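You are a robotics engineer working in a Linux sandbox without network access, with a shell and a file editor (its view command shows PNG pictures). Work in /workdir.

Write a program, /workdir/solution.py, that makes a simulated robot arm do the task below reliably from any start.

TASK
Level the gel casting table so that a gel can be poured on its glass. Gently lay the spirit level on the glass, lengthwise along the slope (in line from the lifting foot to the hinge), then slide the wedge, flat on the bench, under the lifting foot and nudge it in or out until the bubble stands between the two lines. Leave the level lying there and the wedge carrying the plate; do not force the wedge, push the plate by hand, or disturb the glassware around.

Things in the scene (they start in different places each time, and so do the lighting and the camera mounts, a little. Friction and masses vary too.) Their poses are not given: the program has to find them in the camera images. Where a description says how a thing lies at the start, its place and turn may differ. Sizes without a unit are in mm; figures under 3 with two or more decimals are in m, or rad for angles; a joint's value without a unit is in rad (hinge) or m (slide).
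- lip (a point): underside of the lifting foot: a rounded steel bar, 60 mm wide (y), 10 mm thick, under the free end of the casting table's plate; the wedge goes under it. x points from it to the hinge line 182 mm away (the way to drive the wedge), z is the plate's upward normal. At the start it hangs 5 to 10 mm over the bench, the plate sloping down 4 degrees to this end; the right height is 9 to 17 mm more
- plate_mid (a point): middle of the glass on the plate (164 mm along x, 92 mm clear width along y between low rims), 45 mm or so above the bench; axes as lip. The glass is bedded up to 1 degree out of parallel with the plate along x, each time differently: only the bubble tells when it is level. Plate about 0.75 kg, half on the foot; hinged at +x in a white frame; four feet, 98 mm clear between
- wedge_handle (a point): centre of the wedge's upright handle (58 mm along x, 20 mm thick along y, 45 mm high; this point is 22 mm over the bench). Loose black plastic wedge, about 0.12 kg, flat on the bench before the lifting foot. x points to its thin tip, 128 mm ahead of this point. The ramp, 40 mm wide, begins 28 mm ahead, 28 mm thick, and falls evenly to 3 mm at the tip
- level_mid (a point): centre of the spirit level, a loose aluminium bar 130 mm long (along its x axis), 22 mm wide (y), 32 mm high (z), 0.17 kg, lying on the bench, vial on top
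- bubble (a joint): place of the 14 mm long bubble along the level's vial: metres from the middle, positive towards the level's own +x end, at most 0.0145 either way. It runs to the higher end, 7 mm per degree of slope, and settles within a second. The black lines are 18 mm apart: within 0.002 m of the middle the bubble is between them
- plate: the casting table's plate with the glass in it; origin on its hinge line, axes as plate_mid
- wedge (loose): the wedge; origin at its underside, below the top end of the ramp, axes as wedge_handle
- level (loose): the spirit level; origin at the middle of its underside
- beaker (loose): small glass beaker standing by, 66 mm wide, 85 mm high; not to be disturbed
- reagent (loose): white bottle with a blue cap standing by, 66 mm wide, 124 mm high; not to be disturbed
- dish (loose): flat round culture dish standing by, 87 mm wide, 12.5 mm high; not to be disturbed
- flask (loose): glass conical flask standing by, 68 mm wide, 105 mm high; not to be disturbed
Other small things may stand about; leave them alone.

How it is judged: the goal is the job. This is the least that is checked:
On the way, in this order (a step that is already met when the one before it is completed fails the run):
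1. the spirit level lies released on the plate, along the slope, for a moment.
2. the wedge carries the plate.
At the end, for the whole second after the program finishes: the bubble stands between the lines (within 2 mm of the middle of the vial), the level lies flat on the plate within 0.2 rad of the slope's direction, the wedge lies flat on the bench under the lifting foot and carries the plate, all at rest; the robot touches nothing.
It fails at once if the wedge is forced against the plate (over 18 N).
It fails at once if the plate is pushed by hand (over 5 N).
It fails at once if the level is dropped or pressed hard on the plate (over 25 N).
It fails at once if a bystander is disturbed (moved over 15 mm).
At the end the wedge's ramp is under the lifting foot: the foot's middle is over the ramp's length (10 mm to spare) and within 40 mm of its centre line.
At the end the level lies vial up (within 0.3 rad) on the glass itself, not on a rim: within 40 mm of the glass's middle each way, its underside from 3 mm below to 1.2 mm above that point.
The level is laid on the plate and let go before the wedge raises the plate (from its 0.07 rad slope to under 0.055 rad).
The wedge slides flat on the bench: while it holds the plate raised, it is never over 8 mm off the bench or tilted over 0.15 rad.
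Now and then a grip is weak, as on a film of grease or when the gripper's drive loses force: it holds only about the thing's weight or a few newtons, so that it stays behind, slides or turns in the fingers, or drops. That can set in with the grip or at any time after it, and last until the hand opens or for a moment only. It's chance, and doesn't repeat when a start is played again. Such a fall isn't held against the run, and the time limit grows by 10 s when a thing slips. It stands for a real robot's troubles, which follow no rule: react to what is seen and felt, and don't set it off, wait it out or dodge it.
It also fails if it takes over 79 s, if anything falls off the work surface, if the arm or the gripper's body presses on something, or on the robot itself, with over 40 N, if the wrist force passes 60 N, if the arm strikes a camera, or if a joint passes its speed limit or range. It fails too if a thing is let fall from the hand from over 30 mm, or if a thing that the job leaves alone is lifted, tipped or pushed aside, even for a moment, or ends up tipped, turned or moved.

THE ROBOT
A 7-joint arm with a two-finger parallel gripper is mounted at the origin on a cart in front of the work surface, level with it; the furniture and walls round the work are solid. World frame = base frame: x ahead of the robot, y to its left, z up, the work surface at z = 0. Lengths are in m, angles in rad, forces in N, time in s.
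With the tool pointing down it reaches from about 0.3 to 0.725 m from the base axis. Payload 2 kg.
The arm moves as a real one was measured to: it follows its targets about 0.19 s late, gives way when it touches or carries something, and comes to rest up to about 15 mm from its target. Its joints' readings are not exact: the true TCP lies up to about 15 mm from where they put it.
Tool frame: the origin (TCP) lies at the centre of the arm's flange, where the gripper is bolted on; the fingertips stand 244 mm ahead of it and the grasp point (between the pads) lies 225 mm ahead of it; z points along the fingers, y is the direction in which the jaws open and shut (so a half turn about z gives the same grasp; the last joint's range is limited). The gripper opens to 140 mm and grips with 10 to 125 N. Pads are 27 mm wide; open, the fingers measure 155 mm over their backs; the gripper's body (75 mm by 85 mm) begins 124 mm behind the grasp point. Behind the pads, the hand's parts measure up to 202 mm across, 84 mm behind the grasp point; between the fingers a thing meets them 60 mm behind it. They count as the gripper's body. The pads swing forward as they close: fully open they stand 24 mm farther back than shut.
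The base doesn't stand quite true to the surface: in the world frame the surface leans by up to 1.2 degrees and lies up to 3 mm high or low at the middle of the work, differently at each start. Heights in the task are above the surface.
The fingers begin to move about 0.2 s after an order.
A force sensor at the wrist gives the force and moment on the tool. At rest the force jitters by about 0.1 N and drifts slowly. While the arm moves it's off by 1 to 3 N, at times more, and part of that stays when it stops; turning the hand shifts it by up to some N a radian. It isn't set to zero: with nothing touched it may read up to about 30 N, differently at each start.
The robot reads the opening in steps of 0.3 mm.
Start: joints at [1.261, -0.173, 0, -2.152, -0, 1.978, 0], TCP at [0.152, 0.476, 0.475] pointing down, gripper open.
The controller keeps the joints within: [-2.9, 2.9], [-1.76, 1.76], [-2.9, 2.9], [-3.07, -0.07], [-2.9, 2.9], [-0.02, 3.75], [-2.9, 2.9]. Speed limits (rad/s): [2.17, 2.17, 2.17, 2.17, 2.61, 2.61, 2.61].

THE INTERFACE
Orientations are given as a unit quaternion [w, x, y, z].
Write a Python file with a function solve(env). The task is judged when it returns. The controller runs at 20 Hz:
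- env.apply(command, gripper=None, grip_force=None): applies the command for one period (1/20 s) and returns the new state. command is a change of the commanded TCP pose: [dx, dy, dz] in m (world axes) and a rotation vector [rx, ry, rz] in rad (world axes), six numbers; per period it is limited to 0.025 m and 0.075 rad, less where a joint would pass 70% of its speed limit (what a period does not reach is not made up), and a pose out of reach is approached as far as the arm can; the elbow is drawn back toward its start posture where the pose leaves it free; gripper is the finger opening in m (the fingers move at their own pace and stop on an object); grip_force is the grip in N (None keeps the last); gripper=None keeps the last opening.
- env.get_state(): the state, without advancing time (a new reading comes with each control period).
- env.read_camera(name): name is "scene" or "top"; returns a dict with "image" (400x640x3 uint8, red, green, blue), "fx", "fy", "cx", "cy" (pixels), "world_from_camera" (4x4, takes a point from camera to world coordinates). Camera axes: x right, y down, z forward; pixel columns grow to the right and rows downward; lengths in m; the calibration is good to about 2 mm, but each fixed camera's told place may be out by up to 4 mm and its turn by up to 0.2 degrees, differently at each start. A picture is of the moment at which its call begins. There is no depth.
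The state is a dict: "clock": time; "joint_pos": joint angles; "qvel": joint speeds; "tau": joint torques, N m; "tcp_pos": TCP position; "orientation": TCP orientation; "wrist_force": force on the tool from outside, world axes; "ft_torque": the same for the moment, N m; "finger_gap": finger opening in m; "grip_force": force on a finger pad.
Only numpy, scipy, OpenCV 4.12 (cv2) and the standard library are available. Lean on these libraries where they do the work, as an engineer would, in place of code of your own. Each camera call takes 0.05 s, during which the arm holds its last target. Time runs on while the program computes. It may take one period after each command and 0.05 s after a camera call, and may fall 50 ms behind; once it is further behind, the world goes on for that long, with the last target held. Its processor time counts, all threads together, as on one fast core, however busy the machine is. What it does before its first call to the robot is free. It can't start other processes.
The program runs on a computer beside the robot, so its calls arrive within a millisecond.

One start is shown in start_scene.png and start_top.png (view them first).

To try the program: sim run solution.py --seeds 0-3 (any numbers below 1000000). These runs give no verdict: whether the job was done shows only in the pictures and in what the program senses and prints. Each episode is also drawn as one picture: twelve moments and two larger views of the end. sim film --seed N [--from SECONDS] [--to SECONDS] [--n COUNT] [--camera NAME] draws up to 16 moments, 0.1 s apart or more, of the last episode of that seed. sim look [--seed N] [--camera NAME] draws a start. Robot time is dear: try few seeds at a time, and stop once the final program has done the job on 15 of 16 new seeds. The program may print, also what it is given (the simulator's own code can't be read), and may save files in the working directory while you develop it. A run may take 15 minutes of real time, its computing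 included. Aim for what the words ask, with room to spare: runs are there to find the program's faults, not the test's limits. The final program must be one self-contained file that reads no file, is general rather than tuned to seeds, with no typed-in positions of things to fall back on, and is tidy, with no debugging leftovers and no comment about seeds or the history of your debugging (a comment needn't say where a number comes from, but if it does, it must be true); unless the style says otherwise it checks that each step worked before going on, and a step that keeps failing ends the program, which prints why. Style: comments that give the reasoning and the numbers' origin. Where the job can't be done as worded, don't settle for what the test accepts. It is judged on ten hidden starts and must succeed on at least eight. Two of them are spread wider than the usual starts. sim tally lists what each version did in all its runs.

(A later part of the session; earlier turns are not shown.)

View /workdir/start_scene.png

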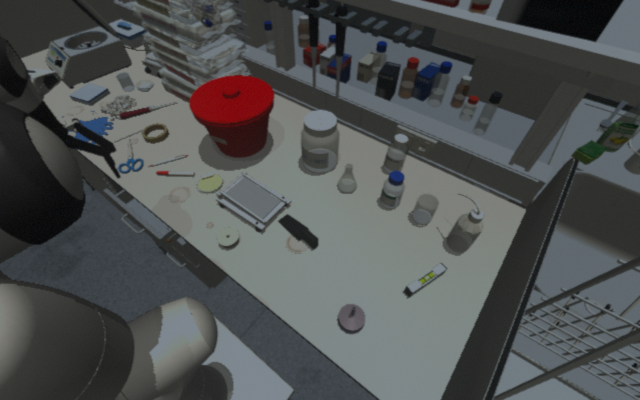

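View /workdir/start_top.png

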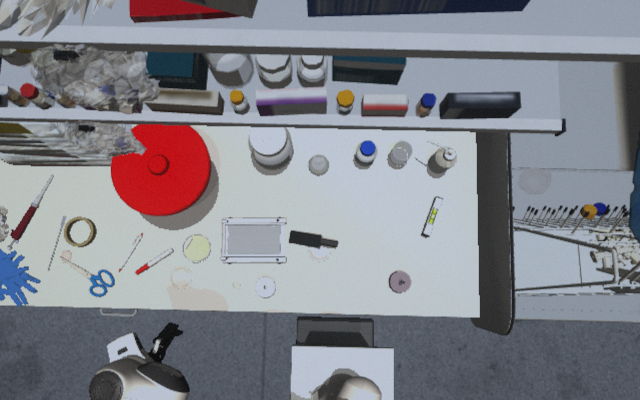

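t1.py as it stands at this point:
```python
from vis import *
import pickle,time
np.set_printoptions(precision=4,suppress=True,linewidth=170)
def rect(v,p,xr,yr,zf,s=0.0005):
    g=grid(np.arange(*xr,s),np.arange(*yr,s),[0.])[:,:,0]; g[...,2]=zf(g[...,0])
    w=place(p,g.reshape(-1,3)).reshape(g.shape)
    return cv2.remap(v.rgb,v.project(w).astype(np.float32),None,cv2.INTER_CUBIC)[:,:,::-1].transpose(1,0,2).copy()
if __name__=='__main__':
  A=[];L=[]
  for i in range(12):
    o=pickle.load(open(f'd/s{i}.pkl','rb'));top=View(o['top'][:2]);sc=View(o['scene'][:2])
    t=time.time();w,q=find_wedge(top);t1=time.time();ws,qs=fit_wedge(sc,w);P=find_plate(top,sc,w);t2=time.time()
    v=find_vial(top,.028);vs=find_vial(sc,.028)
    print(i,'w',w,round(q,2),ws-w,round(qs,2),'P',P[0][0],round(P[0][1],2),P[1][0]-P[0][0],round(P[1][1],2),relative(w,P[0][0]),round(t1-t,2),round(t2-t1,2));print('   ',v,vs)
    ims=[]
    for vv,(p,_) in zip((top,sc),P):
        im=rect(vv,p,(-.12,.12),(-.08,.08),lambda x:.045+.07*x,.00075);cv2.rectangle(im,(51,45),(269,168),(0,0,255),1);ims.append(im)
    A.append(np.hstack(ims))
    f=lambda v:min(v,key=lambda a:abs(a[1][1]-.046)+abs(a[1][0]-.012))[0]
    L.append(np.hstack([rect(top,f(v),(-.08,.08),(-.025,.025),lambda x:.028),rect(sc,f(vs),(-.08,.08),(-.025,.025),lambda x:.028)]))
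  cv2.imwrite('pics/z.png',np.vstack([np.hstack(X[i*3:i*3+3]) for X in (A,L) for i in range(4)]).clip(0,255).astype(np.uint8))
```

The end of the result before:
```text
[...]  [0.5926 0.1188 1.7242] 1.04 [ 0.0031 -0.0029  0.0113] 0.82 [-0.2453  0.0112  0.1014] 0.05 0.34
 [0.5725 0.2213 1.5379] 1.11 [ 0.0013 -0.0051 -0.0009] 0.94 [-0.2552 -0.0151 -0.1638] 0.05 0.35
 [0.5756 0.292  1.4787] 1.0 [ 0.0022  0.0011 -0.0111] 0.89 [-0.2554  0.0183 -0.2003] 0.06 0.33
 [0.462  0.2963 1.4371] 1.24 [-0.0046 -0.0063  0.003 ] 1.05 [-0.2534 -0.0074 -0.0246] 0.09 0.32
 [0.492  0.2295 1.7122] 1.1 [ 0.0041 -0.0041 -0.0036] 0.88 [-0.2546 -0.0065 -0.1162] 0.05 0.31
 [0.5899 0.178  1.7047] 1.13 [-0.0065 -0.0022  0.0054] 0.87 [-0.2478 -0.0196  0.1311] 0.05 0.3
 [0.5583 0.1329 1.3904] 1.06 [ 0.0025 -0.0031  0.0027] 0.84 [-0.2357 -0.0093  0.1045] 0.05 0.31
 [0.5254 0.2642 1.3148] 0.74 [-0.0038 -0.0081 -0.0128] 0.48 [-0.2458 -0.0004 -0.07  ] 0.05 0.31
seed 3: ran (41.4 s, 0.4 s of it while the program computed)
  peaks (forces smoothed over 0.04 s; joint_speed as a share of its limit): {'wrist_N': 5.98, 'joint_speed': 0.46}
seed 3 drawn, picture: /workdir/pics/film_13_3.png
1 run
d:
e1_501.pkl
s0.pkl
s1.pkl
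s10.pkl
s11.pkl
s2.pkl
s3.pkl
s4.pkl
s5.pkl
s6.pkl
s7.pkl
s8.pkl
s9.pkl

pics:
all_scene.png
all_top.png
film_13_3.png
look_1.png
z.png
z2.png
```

```bash
cd /workdir; cat > t2.py <<'E'
from t1 import *
log,pics,w,P,L=pickle.load(open('d/e1_501.pkl','rb'))
R=[]
for n,s,t,c in pics[1:]:
    r=Rotation.from_quat(s['orientation'],scalar_first=True);tip=s['tcp_pos']+r.apply([0,0,.244]);row=[]
    for v in (View(t),View(c)):
        u=v.project(tip);im=cv2.resize(cv2.getRectSubPix(v.rgb,(120,100),tuple(u)),None,fx=4,fy=4,interpolation=cv2.INTER_CUBIC)[:,:,::-1]*1.3
        cv2.circle(im,(240,200),3,(0,0,255),-1);cv2.putText(im,n,(5,20),0,.7,(0,0,255));row.append(im)
    R.append(np.hstack(row))
cv2.imwrite('pics/z.png',np.vstack([np.hstack(R[i:i+2]) for i in range(0,10,2)]).clip(0,255).astype(np.uint8))
for p,q,s in log[::5]:
    r=Rotation.from_quat(s['orientation'],scalar_first=True);tip=s['tcp_pos']+r.apply([0,0,.244])
    print('%.2f'%s['clock'],((p-[0,0,.244])*1e3).round(1),((tip-p+[0,0,.244])*1e3).round(1),((r*Rotation.from_quat(q).inv()).as_rotvec()*1e3).round(0),s['wrist_force'].round(1),round(s['finger_gap']*1e3,1),round(s['grip_force'],1))
E
python3 t2.py; python3 -c "import matplotlib"
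```

View /workdir/pics/z.png

View /workdir/pics/film_13_3.png

```text
0.55 [153.7 474.9 231.8] [-0.9  1.7  0. ] [ 0. -0.  2.] [6.9 0.1 0.8] 140.0 0.0
0.80 [183.6 437.  230.6] [-24.8  36.3   0.6] [-1.  2. 55.] [ 5.   1.7 -1. ] 117.6 0.0
1.05 [243.3 361.5 228.3] [-41.4  70.3  -1.2] [-8.  9. 90.] [ 5.5  2.2 -2.4] 70.2 0.0
1.30 [316.2 269.3 225.3] [-40.9  78.3   1.1] [ -6.   7. 104.] [ 6.7 -0.8  0.2] 70.2 0.0
1.55 [385.8 181.2 222.6] [-38.5  66.5   2.4] [ 3.  6. 96.] [ 7.8 -3.4 -0.3] 70.2 0.0
1.80 [435.6 118.3 220.6] [-37.2  41.1   1. ] [12. 13. 65.] [ 7.5 -2.5 -0.1] 70.2 0.0
2.05 [449.8  99.1 219.9] [-16.2   7.5   2. ] [13.  6.  7.] [ 6.1 -1.8  0.4] 70.2 0.0
2.30 [445.   70.  217.9] [-1.4 20.8  0.9] [ -3.   9. -60.] [ 7.4  0.  -0.1] 70.2 0.0
2.55 [435.4  12.  213.9] [11.1 47.4  2.7] [  -6.   13. -114.] [5.7 0.1 1.2] 70.2 0.0
2.80 [423.7 -58.8 209. ] [15.9 51.1  2.2] [ -10.   19. -144.] [ 7.3 -1.1 -0.5] 70.2 0.0
3.05 [ 412.5 -126.4  204.3] [12.3 45.2  3.4] [  -4.   19. -142.] [ 5.8 -2.1  0.2] 70.2 0.0
3.30 [ 404.5 -174.7  201. ] [ 5.1 32.6  2.7] [   6.   18. -107.] [ 7.2 -1.4 -0. ] 70.2 0.0
3.55 [ 402.2 -188.8  200. ] [-2.6 10.9  1.8] [ 13.   8. -41.] [5.3 0.5 0.9] 70.2 0.0
3.80 [ 402.2 -188.8  200. ] [-5.2 -0.2  1.5] [  0.   8. -11.] [6.7 0.  0.2] 70.2 0.0
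4.05 [ 402.2 -188.8  200. ] [-4.2  0.6  1.6] [-8. 11. -4.] [6.4 0.2 0.4] 70.2 0.0
4.30 [ 402.2 -188.8  200. ] [-4.4 -0.   1.4] [-9. 13. -4.] [6.5 0.1 0.6] 70.2 0.0
4.65 [ 402.2 -188.8  199. ] [-4.6 -0.5  2.5] [-9. 14. -4.] [6.3 0.2 0.6] 70.2 0.0
4.90 [ 402.2 -188.8  169.8] [-2.4 -1.3 27.9] [-10.   9.  -5.] [5.9 0.5 1. ] 70.2 0.0
5.15 [ 402.2 -188.8  119.5] [ 0.3 -1.6 43.8] [-11.   2.  -4.] [ 7.  -0.2  1.1] 70.2 0.0
5.40 [ 402.2 -188.8   74.6] [-0.6 -0.5 35.9] [-10.   4.  -3.] [6.9 0.5 0.8] 70.2 0.0
5.65 [ 402.2 -188.8   60. ] [-2.8 -0.   9.8] [-9. 12. -2.] [7.1 0.1 0.2] 70.2 0.0
5.90 [ 402.2 -188.8   60. ] [-3.8 -0.4 -0.7] [-9. 20. -2.] [ 6.3  0.  -0. ] 70.2 0.0
6.15 [ 402.2 -188.8   60. ] [-3.6 -0.8 -0.3] [-8. 19. -3.] [6.6 0.  0. ] 70.2 0.0
6.40 [ 402.2 -188.8   60. ] [-3.4 -0.8  0.1] [-8. 18. -3.] [6.9 0.1 0.2] 70.2 0.0
6.75 [ 402.2 -188.8   60. ] [-3.2 -0.8  0.5] [-8. 17. -3.] [6.8 0.4 0.6] 70.2 0.0
7.00 [ 402.2 -188.8   60. ] [-3.1 -0.9  0.6] [-8. 17. -3.] [ 6.8 -0.   0.6] 47.7 0.0
7.25 [ 402.2 -188.8   60. ] [-3.  -0.8  0.8] [-8. 17. -3.] [ 6.8 -0.1  0.5] 0.0 0.0
7.50 [ 402.2 -188.8   60. ] [-2.9 -0.9  1. ] [-9. 16. -3.] [ 6.6 -0.1  0.5] 0.0 0.0
7.75 [ 402.2 -188.8   60. ] [-2.9 -0.9  1.2] [-9. 16. -3.] [ 6.6 -0.1  0.5] 0.0 0.0
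8.00 [ 402.2 -188.8   60. ] [-2.8 -0.9  1.3] [-9. 16. -3.] [ 6.6 -0.   0.6] 0.0 0.0
8.35 [ 402.2 -188.8   60. ] [-2.8 -1.   1.4] [-9. 16. -3.] [ 6.7 -0.2  0.3] 9.8 0.0
8.60 [ 402.2 -188.8   60. ] [-2.7 -1.   1.5] [-9. 15. -3.] [ 6.6 -0.1  0.5] 69.2 0.0
8.85 [ 402.2 -188.8   60. ] [-2.7 -1.   1.6] [-9. 15. -3.] [ 6.5 -0.3  0.4] 70.2 0.0
9.10 [ 402.2 -188.8   60. ] [-2.7 -1.   1.6] [-9. 15. -3.] [6.6 0.1 0.4] 70.2 0.0
9.35 [ 402.2 -188.8   60. ] [-2.7 -1.   1.7] [-9. 15. -3.] [6.3 0.  0.4] 70.2 0.0
9.60 [ 402.2 -188.8   57.8] [-2.6 -1.   4. ] [-9. 15. -3.] [ 6.3 -0.2  0.5] 70.2 0.0
9.85 [ 402.2 -188.8   50.1] [-2.3 -1.1  9.7] [-9. 15. -3.] [ 6.7 -0.4  0.7] 70.2 0.0
10.10 [ 402.2 -188.8   39.3] [-1.9 -1.2 12. ] [-9. 14. -3.] [6.9 0.3 0.2] 70.2 0.0
10.35 [ 402.2 -188.8   28. ] [-2.1 -1.1 11.7] [-9. 14. -3.] [ 6.  -0.3  0. ] 70.2 0.0
10.60 [ 402.2 -188.8   18.8] [-2.1 -1.   9.8] [-8. 15. -2.] [ 6.4 -0.3  0.1] 70.2 0.0
10.85 [ 402.2 -188.8   14.1] [-2.1 -1.   5.8] [-8. 16. -2.] [ 6.9  0.2 -0.1] 70.2 0.0
11.10 [ 402.2 -188.8   14. ] [-2.3 -1.   2.2] [-7. 17. -2.] [ 6.7 -0.2  0.2] 70.2 0.0
11.35 [ 402.2 -188.8   14. ] [-2.3 -1.   2.1] [-7. 17. -2.] [ 6.6 -0.1  0.2] 70.2 0.0
11.60 [ 402.2 -188.8   14. ] [-2.3 -1.   2.1] [-7. 17. -2.] [ 6.6 -0.5  0.1] 70.2 0.0
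11.85 [ 402.2 -188.8   14. ] [-2.3 -1.   2.1] [-7. 17. -2.] [ 6.5 -0.3  0.2] 70.2 0.0
12.20 [ 402.2 -188.8   14. ] [-2.3 -1.   2.1] [-7. 17. -2.] [ 6.3 -0.3  0.1] 70.2 0.0
12.45 [ 402.2 -188.8   14. ] [-0.5 -1.6  2.9] [-9. 12. -2.] [ 7.4 -0.8 -0.2] 19.9 30.0
12.70 [ 402.2 -188.8   14. ] [-0.7 -1.5  2.6] [-9. 13. -2.] [5.6 0.1 3. ] 19.9 30.4
12.95 [ 402.2 -188.8   14. ] [-0.7 -1.5  2.6] [-9. 13. -2.] [5.9 0.2 2.8] 19.9 30.4
13.20 [ 402.2 -188.8   14. ] [-0.7 -1.5  2.6] [-9. 13. -2.] [5.8 0.2 3.1] 19.9 30.4
13.55 [ 402.2 -188.8   19.2] [-0.7 -1.5 -2.6] [-9. 13. -2.] [5.9 0.3 3.2] 19.9 30.4
13.80 [ 402.2 -188.8   44.3] [  0.1  -1.9 -26.4] [-10.  10.  -2.] [ 5.6 -0.4 -1.6] 19.9 30.0
14.05 [ 402.2 -188.8   75.8] [  2.   -2.8 -37.2] [-11.   8.  -3.] [ 4.3  0.9 -0.9] 19.9 30.0
14.30 [ 402.2 -188.8   97.6] [  3.8  -3.6 -24.9] [-12.   3.  -4.] [ 7.2  0.7 -0.9] 19.9 30.0
14.55 [ 402.2 -188.8  100. ] [ 3.8 -3.5 -8.1] [-15.  -3.  -4.] [ 6.1  0.  -0.9] 19.9 30.0
14.80 [ 402.2 -188.8  100. ] [ 3.5 -3.4 -6.7] [-15.  -4.  -4.] [ 6.  -0.1 -1.7] 19.9 30.0
15.05 [ 402.2 -188.8  100. ] [ 3.4 -3.5 -6.8] [-16.  -3.  -4.] [ 5.8 -0.4 -1.8] 19.9 30.0
15.30 [ 402.2 -188.8  100. ] [ 3.4 -3.5 -6.8] [-16.  -3.  -4.] [ 6.  -0.2 -1.6] 19.9 30.0
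15.65 [ 403.2 -184.8  100. ] [ 2.4 -7.5 -6.7] [-16.  -3.  -9.] [ 6.4 -0.1 -1.5] 19.9 30.0
15.90 [ 409.  -162.4  100. ] [ -1.  -23.6  -6.9] [-16.  -2. -23.] [ 5.8 -0.6 -1.8] 19.9 30.0
16.15 [ 418.8 -124.5  100. ] [ -1.8 -37.4  -7.2] [-12.  -1. -24.] [ 6.2 -0.7 -1.8] 19.9 30.0
16.40 [431.5 -75.4 100. ] [ -1.5 -43.4  -7.6] [-10.  -2. -27.] [ 4.7 -1.3 -1.3] 19.9 30.0
16.65 [445.9 -20.  100. ] [ -4.7 -45.3  -7.8] [ -9.  -3. -32.] [ 5.7 -0.8 -0.5] 19.9 30.0
16.90 [460.7  37.3 100. ] [-10.4 -46.1  -5.4] [-12. -10. -33.] [ 5.5  1.6 -2.3] 19.9 30.0
17.15 [474.8  91.9 100. ] [-10.8 -43.9  -1.7] [-10. -22. -32.] [ 6.8  1.6 -2.5] 19.9 30.0
17.40 [487.  139.1 100. ] [-10.4 -35.5  -1.4] [  4. -22. -30.] [ 6.7 -0.4 -2.9] 19.9 30.0
17.65 [496.1 174.3 100. ] [ -8.9 -23.9  -1.6] [ 15. -17. -23.] [ 6.9 -0.4 -1.8] 19.9 30.0
17.90 [501.  192.9 100. ] [ -5.5 -10.9  -2.4] [ 18. -14.  -8.] [ 5.2  0.1 -2. ] 19.9 30.0
18.15 [501.4 194.7 100. ] [-1.8  2.7 -3.6] [ 21. -11.   7.] [ 6.9 -0.4 -1. ] 19.9 30.0
18.40 [501.4 194.7 100. ] [-0.3  2.1 -4.3] [20. -9.  6.] [ 6.5 -0.5 -1.2] 19.9 30.0
18.65 [501.4 194.7 100. ] [ 0.   1.4 -4.3] [ 18. -10.   5.] [ 6.8 -0.4 -1.4] 19.9 30.0
18.90 [501.4 194.7 100. ] [ 0.1  1.3 -4.4] [ 17. -10.   5.] [ 6.8 -0.3 -1.3] 19.9 30.0
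19.25 [501.4 194.7  99.7] [ 0.3  1.  -4.2] [ 15. -10.   5.] [ 6.7 -0.3 -1.3] 19.9 30.0
19.50 [501.4 194.7  97.9] [ 0.3  0.6 -2.6] [ 14. -11.   5.] [ 6.5 -0.6 -1.4] 19.9 30.0
19.75 [501.4 194.7  94.8] [-0.2  0.2 -0.8] [13. -8.  5.] [ 6.5 -0.2 -1. ] 19.9 30.0
20.00 [501.4 194.7  90.7] [-1.4 -0.3  0.3] [10. -3.  5.] [ 6.2  0.7 -0.7] 19.9 30.0
20.25 [501.4 194.7  85.9] [-3.  -1.   1.3] [8. 3. 5.] [ 6.1 -0.5 -1.5] 19.9 30.0
20.50 [501.4 194.7  80.6] [-4.8 -1.8  2.2] [ 5. 11.  5.] [ 6.   0.1 -1.2] 19.9 30.0
20.75 [501.4 194.7  75.3] [-6.1 -2.3  3. ] [ 3. 17.  5.] [ 5.8 -0.5 -1.1] 19.9 30.0
21.00 [501.4 194.7  70.1] [-5.3 -2.   3.2] [ 3. 17.  5.] [ 6.4  0.4 -1.3] 19.9 30.0
21.25 [501.4 194.7  65.4] [-4.5 -1.6  3. ] [ 3. 18.  4.] [ 6.2 -0.  -1.3] 19.9 30.0
21.50 [501.4 194.7  61.5] [-3.8 -1.5  2.7] [ 2. 18.  4.] [ 6.2 -0.3  0.9] 19.9 30.2
21.75 [501.4 194.7  58.6] [-3.  -1.3  5.5] [ 2. 16.  4.] [ 5.7 -0.3  1.7] 19.9 30.2
22.00 [501.4 194.7  57.1] [-2.5 -1.3  6.6] [ 2. 14.  4.] [ 5.7 -0.4  2.4] 19.9 30.3
22.25 [501.4 194.7  57. ] [-2.2 -1.3  6.7] [ 2. 13.  5.] [ 5.5 -0.2  2.7] 19.9 30.3
22.50 [501.4 194.7  57. ] [-2.1 -1.3  6.7] [ 1. 13.  5.] [ 5.6 -0.3  3.1] 19.9 30.4
22.75 [501.4 194.7  57. ] [-2.1 -1.3  6.7] [ 0. 13.  5.] [ 5.5 -0.2  3.3] 19.9 30.4
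23.00 [501.4 194.7  57. ] [-1.9 -1.3  6.7] [ 0. 12.  5.] [ 5.5 -0.3  3.3] 19.9 30.4
23.35 [501.4 194.7  57. ] [-1.9 -1.3  6.7] [-1. 12.  6.] [ 5.6 -0.2  3.5] 19.9 30.4
23.60 [501.4 194.7  57. ] [-1.5 -1.7  4.3] [-1. 12.  5.] [ 6.7 -0.1  0.1] 49.9 0.0
23.85 [501.4 194.7  57. ] [-1.6 -2.1  2.5] [-2. 13.  5.] [6.1 0.2 0.4] 49.9 0.0
24.10 [501.4 194.7  57. ] [-1.5 -2.   2.5] [-2. 13.  5.] [6.2 0.2 0.7] 49.9 0.0
24.35 [501.4 194.7  57.5] [-1.5 -2.1  2. ] [-2. 13.  5.] [6.4 0.4 0.5] 49.9 0.0
24.60 [501.4 194.7  72.8] [ -1.4  -2.2 -13.2] [-3. 12.  5.] [6.2 0.2 0.5] 49.9 0.0
24.85 [501.4 194.7  99. ] [  4.5  -0.  -28.2] [ 3. -4.  5.] [ 6.6  0.1 -0.9] 49.9 0.0
25.10 [501.4 194.7 122.4] [  6.6   0.3 -23.8] [  3. -10.   5.] [6.6 1.  0.5] 49.9 0.0
25.35 [501.6 192.9 129.9] [ 6.7  2.  -8.3] [  3. -15.   5.] [ 6.4 -0.3  0.9] 49.9 0.0
25.60 [507.7 138.8 127.8] [ 3.1 47.1 -1.6] [  2. -16.   0.] [5.9 1.9 1. ] 69.2 0.0
25.85 [518.   46.  124.3] [ 3.7 73.3 -1.7] [-5. -7. -4.] [ 7.7 -0.2  1.6] 70.2 0.0
26.10 [527.3 -37.1 121. ] [ 2.4 52.4 -0.5] [ -8.   1. -11.] [ 7.2  1.9 -2.2] 70.2 0.0
26.35 [530.3 -64.  119.6] [-3.6  5.8  1. ] [ -9.   2. -14.] [ 7.2 -2.2  0.1] 70.2 0.0
26.60 [530.3 -64.  109.2] [-5.5 -5.5 10. ] [-10.   4. -10.] [ 6.7 -0.6  1.2] 70.2 0.0
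26.85 [530.3 -64.   91.3] [-3.8 -1.3 17.8] [-12.   9.   0.] [6.9 0.3 0.4] 70.2 0.0
27.10 [530.3 -64.   75.2] [-2.3 -2.7 14.8] [-15.  11.  -2.] [ 7.  -0.1 -0.7] 70.2 0.0
27.35 [530.3 -64.   70. ] [-2.7 -3.   4.8] [-16.  15.  -4.] [ 5.8  0.4 -0.1] 70.2 0.0
27.60 [530.3 -64.   70. ] [-2.6 -2.8  1.5] [-15.  16.  -4.] [ 6.3 -0.1 -0.2] 70.2 0.0
27.85 [530.3 -64.   70. ] [-2.5 -2.6  1.4] [-14.  16.  -4.] [ 6.1 -0.3  0.1] 70.2 0.0
28.10 [530.3 -64.   70. ] [-2.5 -2.3  1.4] [-13.  15.  -4.] [ 6.1 -0.4  0.1] 70.2 0.0
28.45 [530.3 -63.7  70. ] [-2.4 -2.3  1.3] [-11.  15.  -4.] [ 6.2 -0.2 -0. ] 70.2 0.0
28.70 [530.3 -62.   70. ] [-2.3 -2.9  1.2] [-10.  15.  -2.] [ 6.2  0.3 -0.1] 70.2 0.0
28.95 [530.3 -62.   70. ] [-2.2 -1.6  1.2] [-9. 15. -0.] [ 6.5 -0.2  0.2] 70.2 0.0
29.20 [530.3 -62.   70. ] [-2.2 -1.6  1.2] [-9. 15. -1.] [ 6.3  0.1 -0. ] 70.2 0.0
29.45 [530.3 -60.   70. ] [-2.1 -2.9  1.1] [-8. 15.  0.] [6.7 0.2 0.5] 70.2 0.0
29.70 [530.3 -60.   70. ] [-1.9 -1.3  1.1] [-7. 15.  3.] [6.8 0.1 0.2] 70.2 0.0
29.95 [530.3 -60.   70. ] [-1.9 -1.3  1.1] [-6. 15.  3.] [6.8 0.1 0.5] 70.2 0.0
30.20 [530.3 -58.   70. ] [-1.9 -3.   1. ] [-6. 15.  3.] [ 6.5 -0.3  0.5] 70.2 0.0
30.45 [530.3 -58.   70. ] [-1.7 -1.2  1. ] [-5. 15.  6.] [ 6.8 -0.3  0.2] 70.2 0.0
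30.70 [530.3 -58.   70. ] [-1.7 -1.1  1. ] [-5. 15.  6.] [ 6.6 -0.1  0.2] 70.2 0.0
30.95 [530.3 -56.3  70. ] [-1.7 -2.8  1. ] [-4. 15.  6.] [6.6 0.  0.3] 70.2 0.0
31.20 [530.3 -56.   70. ] [-1.5 -1.3  1. ] [-4. 15.  9.] [6.5 0.3 0.6] 70.2 0.0
31.45 [530.3 -56.   70. ] [-1.5 -1.   1. ] [-4. 15.  9.] [ 6.7 -0.3  0.3] 70.2 0.0
31.70 [530.3 -55.   70. ] [-1.5 -2.1  1. ] [-3. 15.  9.] [ 6.4 -0.   0.2] 70.2 0.0
31.95 [530.3 -54.   70. ] [-1.4 -1.6  1. ] [-3. 15. 12.] [ 6.7 -0.   0.3] 70.2 0.0
32.20 [530.3 -54.   70. ] [-1.3 -0.9  1. ] [-3. 15. 13.] [6.4 0.2 0.1] 70.2 0.0
32.45 [530.3 -53.7  70. ] [-1.3 -1.4  1. ] [-3. 15. 12.] [ 6.5 -0.1  0.2] 70.2 0.0
32.70 [530.3 -52.   70. ] [-1.2 -2.1  0.9] [-2. 15. 14.] [ 6.6 -0.1  0.6] 70.2 0.0
32.95 [530.3 -52.   70. ] [-1.1 -1.   0.9] [-2. 15. 16.] [ 6.6 -0.1  0.6] 70.2 0.0
33.20 [530.3 -52.   70. ] [-1.1 -1.2  0.9] [-2. 15. 16.] [6.4 0.1 0.4] 70.2 0.0
33.45 [530.3 -54.   70. ] [-1.2  0.3  0.9] [-2. 15. 15.] [ 6.7 -0.3  0.5] 70.2 0.0
33.70 [530.3 -54.   70. ] [-1.3 -1.1  0.9] [-2. 15. 12.] [6.3 0.1 0.3] 70.2 0.0
33.95 [530.3 -54.   70. ] [-1.3 -0.9  0.9] [-2. 15. 12.] [ 6.4  0.  -0.2] 70.2 0.0
34.20 [530.3 -56.   70. ] [-1.3  0.9  0.9] [-2. 15. 12.] [6.5 0.1 0.1] 70.2 0.0
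34.45 [530.3 -56.   70. ] [-1.5 -0.7  0.9] [-2. 15.  9.] [6.5 0.2 0.5] 70.2 0.0
34.70 [530.3 -56.   70. ] [-1.5 -0.7  0.9] [-1. 15.  9.] [6.6 0.4 0.2] 70.2 0.0
34.95 [530.3 -57.7  70. ] [-1.5  1.1  0.9] [-1. 15.  9.] [6.7 0.6 0.2] 70.2 0.0
35.20 [530.3 -58.   70. ] [-1.6 -0.2  0.9] [-1. 15.  6.] [6.4 0.1 0.1] 70.2 0.0
35.45 [530.3 -58.   70. ] [-1.7 -0.5  0.9] [-1. 15.  5.] [6.3 0.2 0.4] 70.2 0.0
35.70 [530.3 -59.   70. ] [-1.6  0.7  0.9] [-1. 15.  6.] [6.2 0.  0.4] 70.2 0.0
35.95 [530.3 -60.   70. ] [-1.7  0.4  0.9] [-1. 14.  3.] [6.2 0.2 0.8] 70.2 0.0
36.20 [530.3 -60.   70. ] [-1.8 -0.3  0.9] [-1. 14.  2.] [6.4 0.3 0.1] 70.2 0.0
36.45 [530.3 -60.3  70. ] [-1.8  0.2  0.9] [-1. 14.  2.] [ 6.3 -0.   0.3] 70.2 0.0
36.70 [530.3 -62.   70. ] [-1.9  1.1  1. ] [-1. 14.  1.] [5.9 0.6 0.3] 70.2 0.0
36.95 [530.3 -62.   70. ] [-2. -0.  1.] [-1. 14. -1.] [ 6.3 -0.   0.1] 70.2 0.0
37.20 [530.3 -62.   70. ] [-2.   0.1  1. ] [-1. 14. -1.] [6.5 0.3 0.2] 70.2 0.0
37.45 [530.3 -64.   70. ] [-2.   1.7  1. ] [-1. 14. -2.] [ 6.8 -0.1  0.9] 70.2 0.0
37.70 [530.3 -64.   70. ] [-2.2  0.3  1. ] [-1. 14. -5.] [ 6.8 -0.2  0.2] 70.2 0.0
37.95 [530.3 -64.   70. ] [-2.1  0.3  1. ] [-1. 14. -4.] [6.3 0.1 0.1] 70.2 0.0
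38.20 [530.3 -64.   64.8] [-2.   0.4  6.2] [-1. 14. -4.] [ 6.3 -0.2  0.6] 70.2 0.0
38.45 [530.3 -64.   48.7] [-1.3  0.3 16.8] [-2. 10. -4.] [5.7 0.3 0.9] 70.2 0.0
38.70 [530.3 -64.   30.8] [-1.8  0.2 17. ] [-2. 10. -4.] [7.1 0.  0.7] 70.2 0.0
38.95 [530.3 -64.   20.4] [-2.2  0.1  9.4] [-2. 12. -4.] [ 5.3 -0.   0.5] 70.2 0.0
39.20 [530.3 -64.   20. ] [-2.4  0.1  1.5] [-2. 14. -4.] [ 6.7 -0.2  0.7] 70.2 0.0
39.45 [530.3 -64.   20. ] [-2.3  0.1  1.3] [-2. 14. -4.] [6.5 0.  0.7] 70.2 0.0
39.70 [530.3 -64.   20. ] [-2.3  0.1  1.3] [-2. 14. -4.] [6.4 0.3 0.8] 70.2 0.0
39.95 [530.3 -64.   20. ] [-2.3  0.2  1.3] [-2. 14. -4.] [6.4 0.1 0.7] 70.2 0.0
Traceback (most recent call last):
  File "<string>", line 1, in <module>
    import matplotlib
ModuleNotFoundError: No module named 'matplotlib'
```

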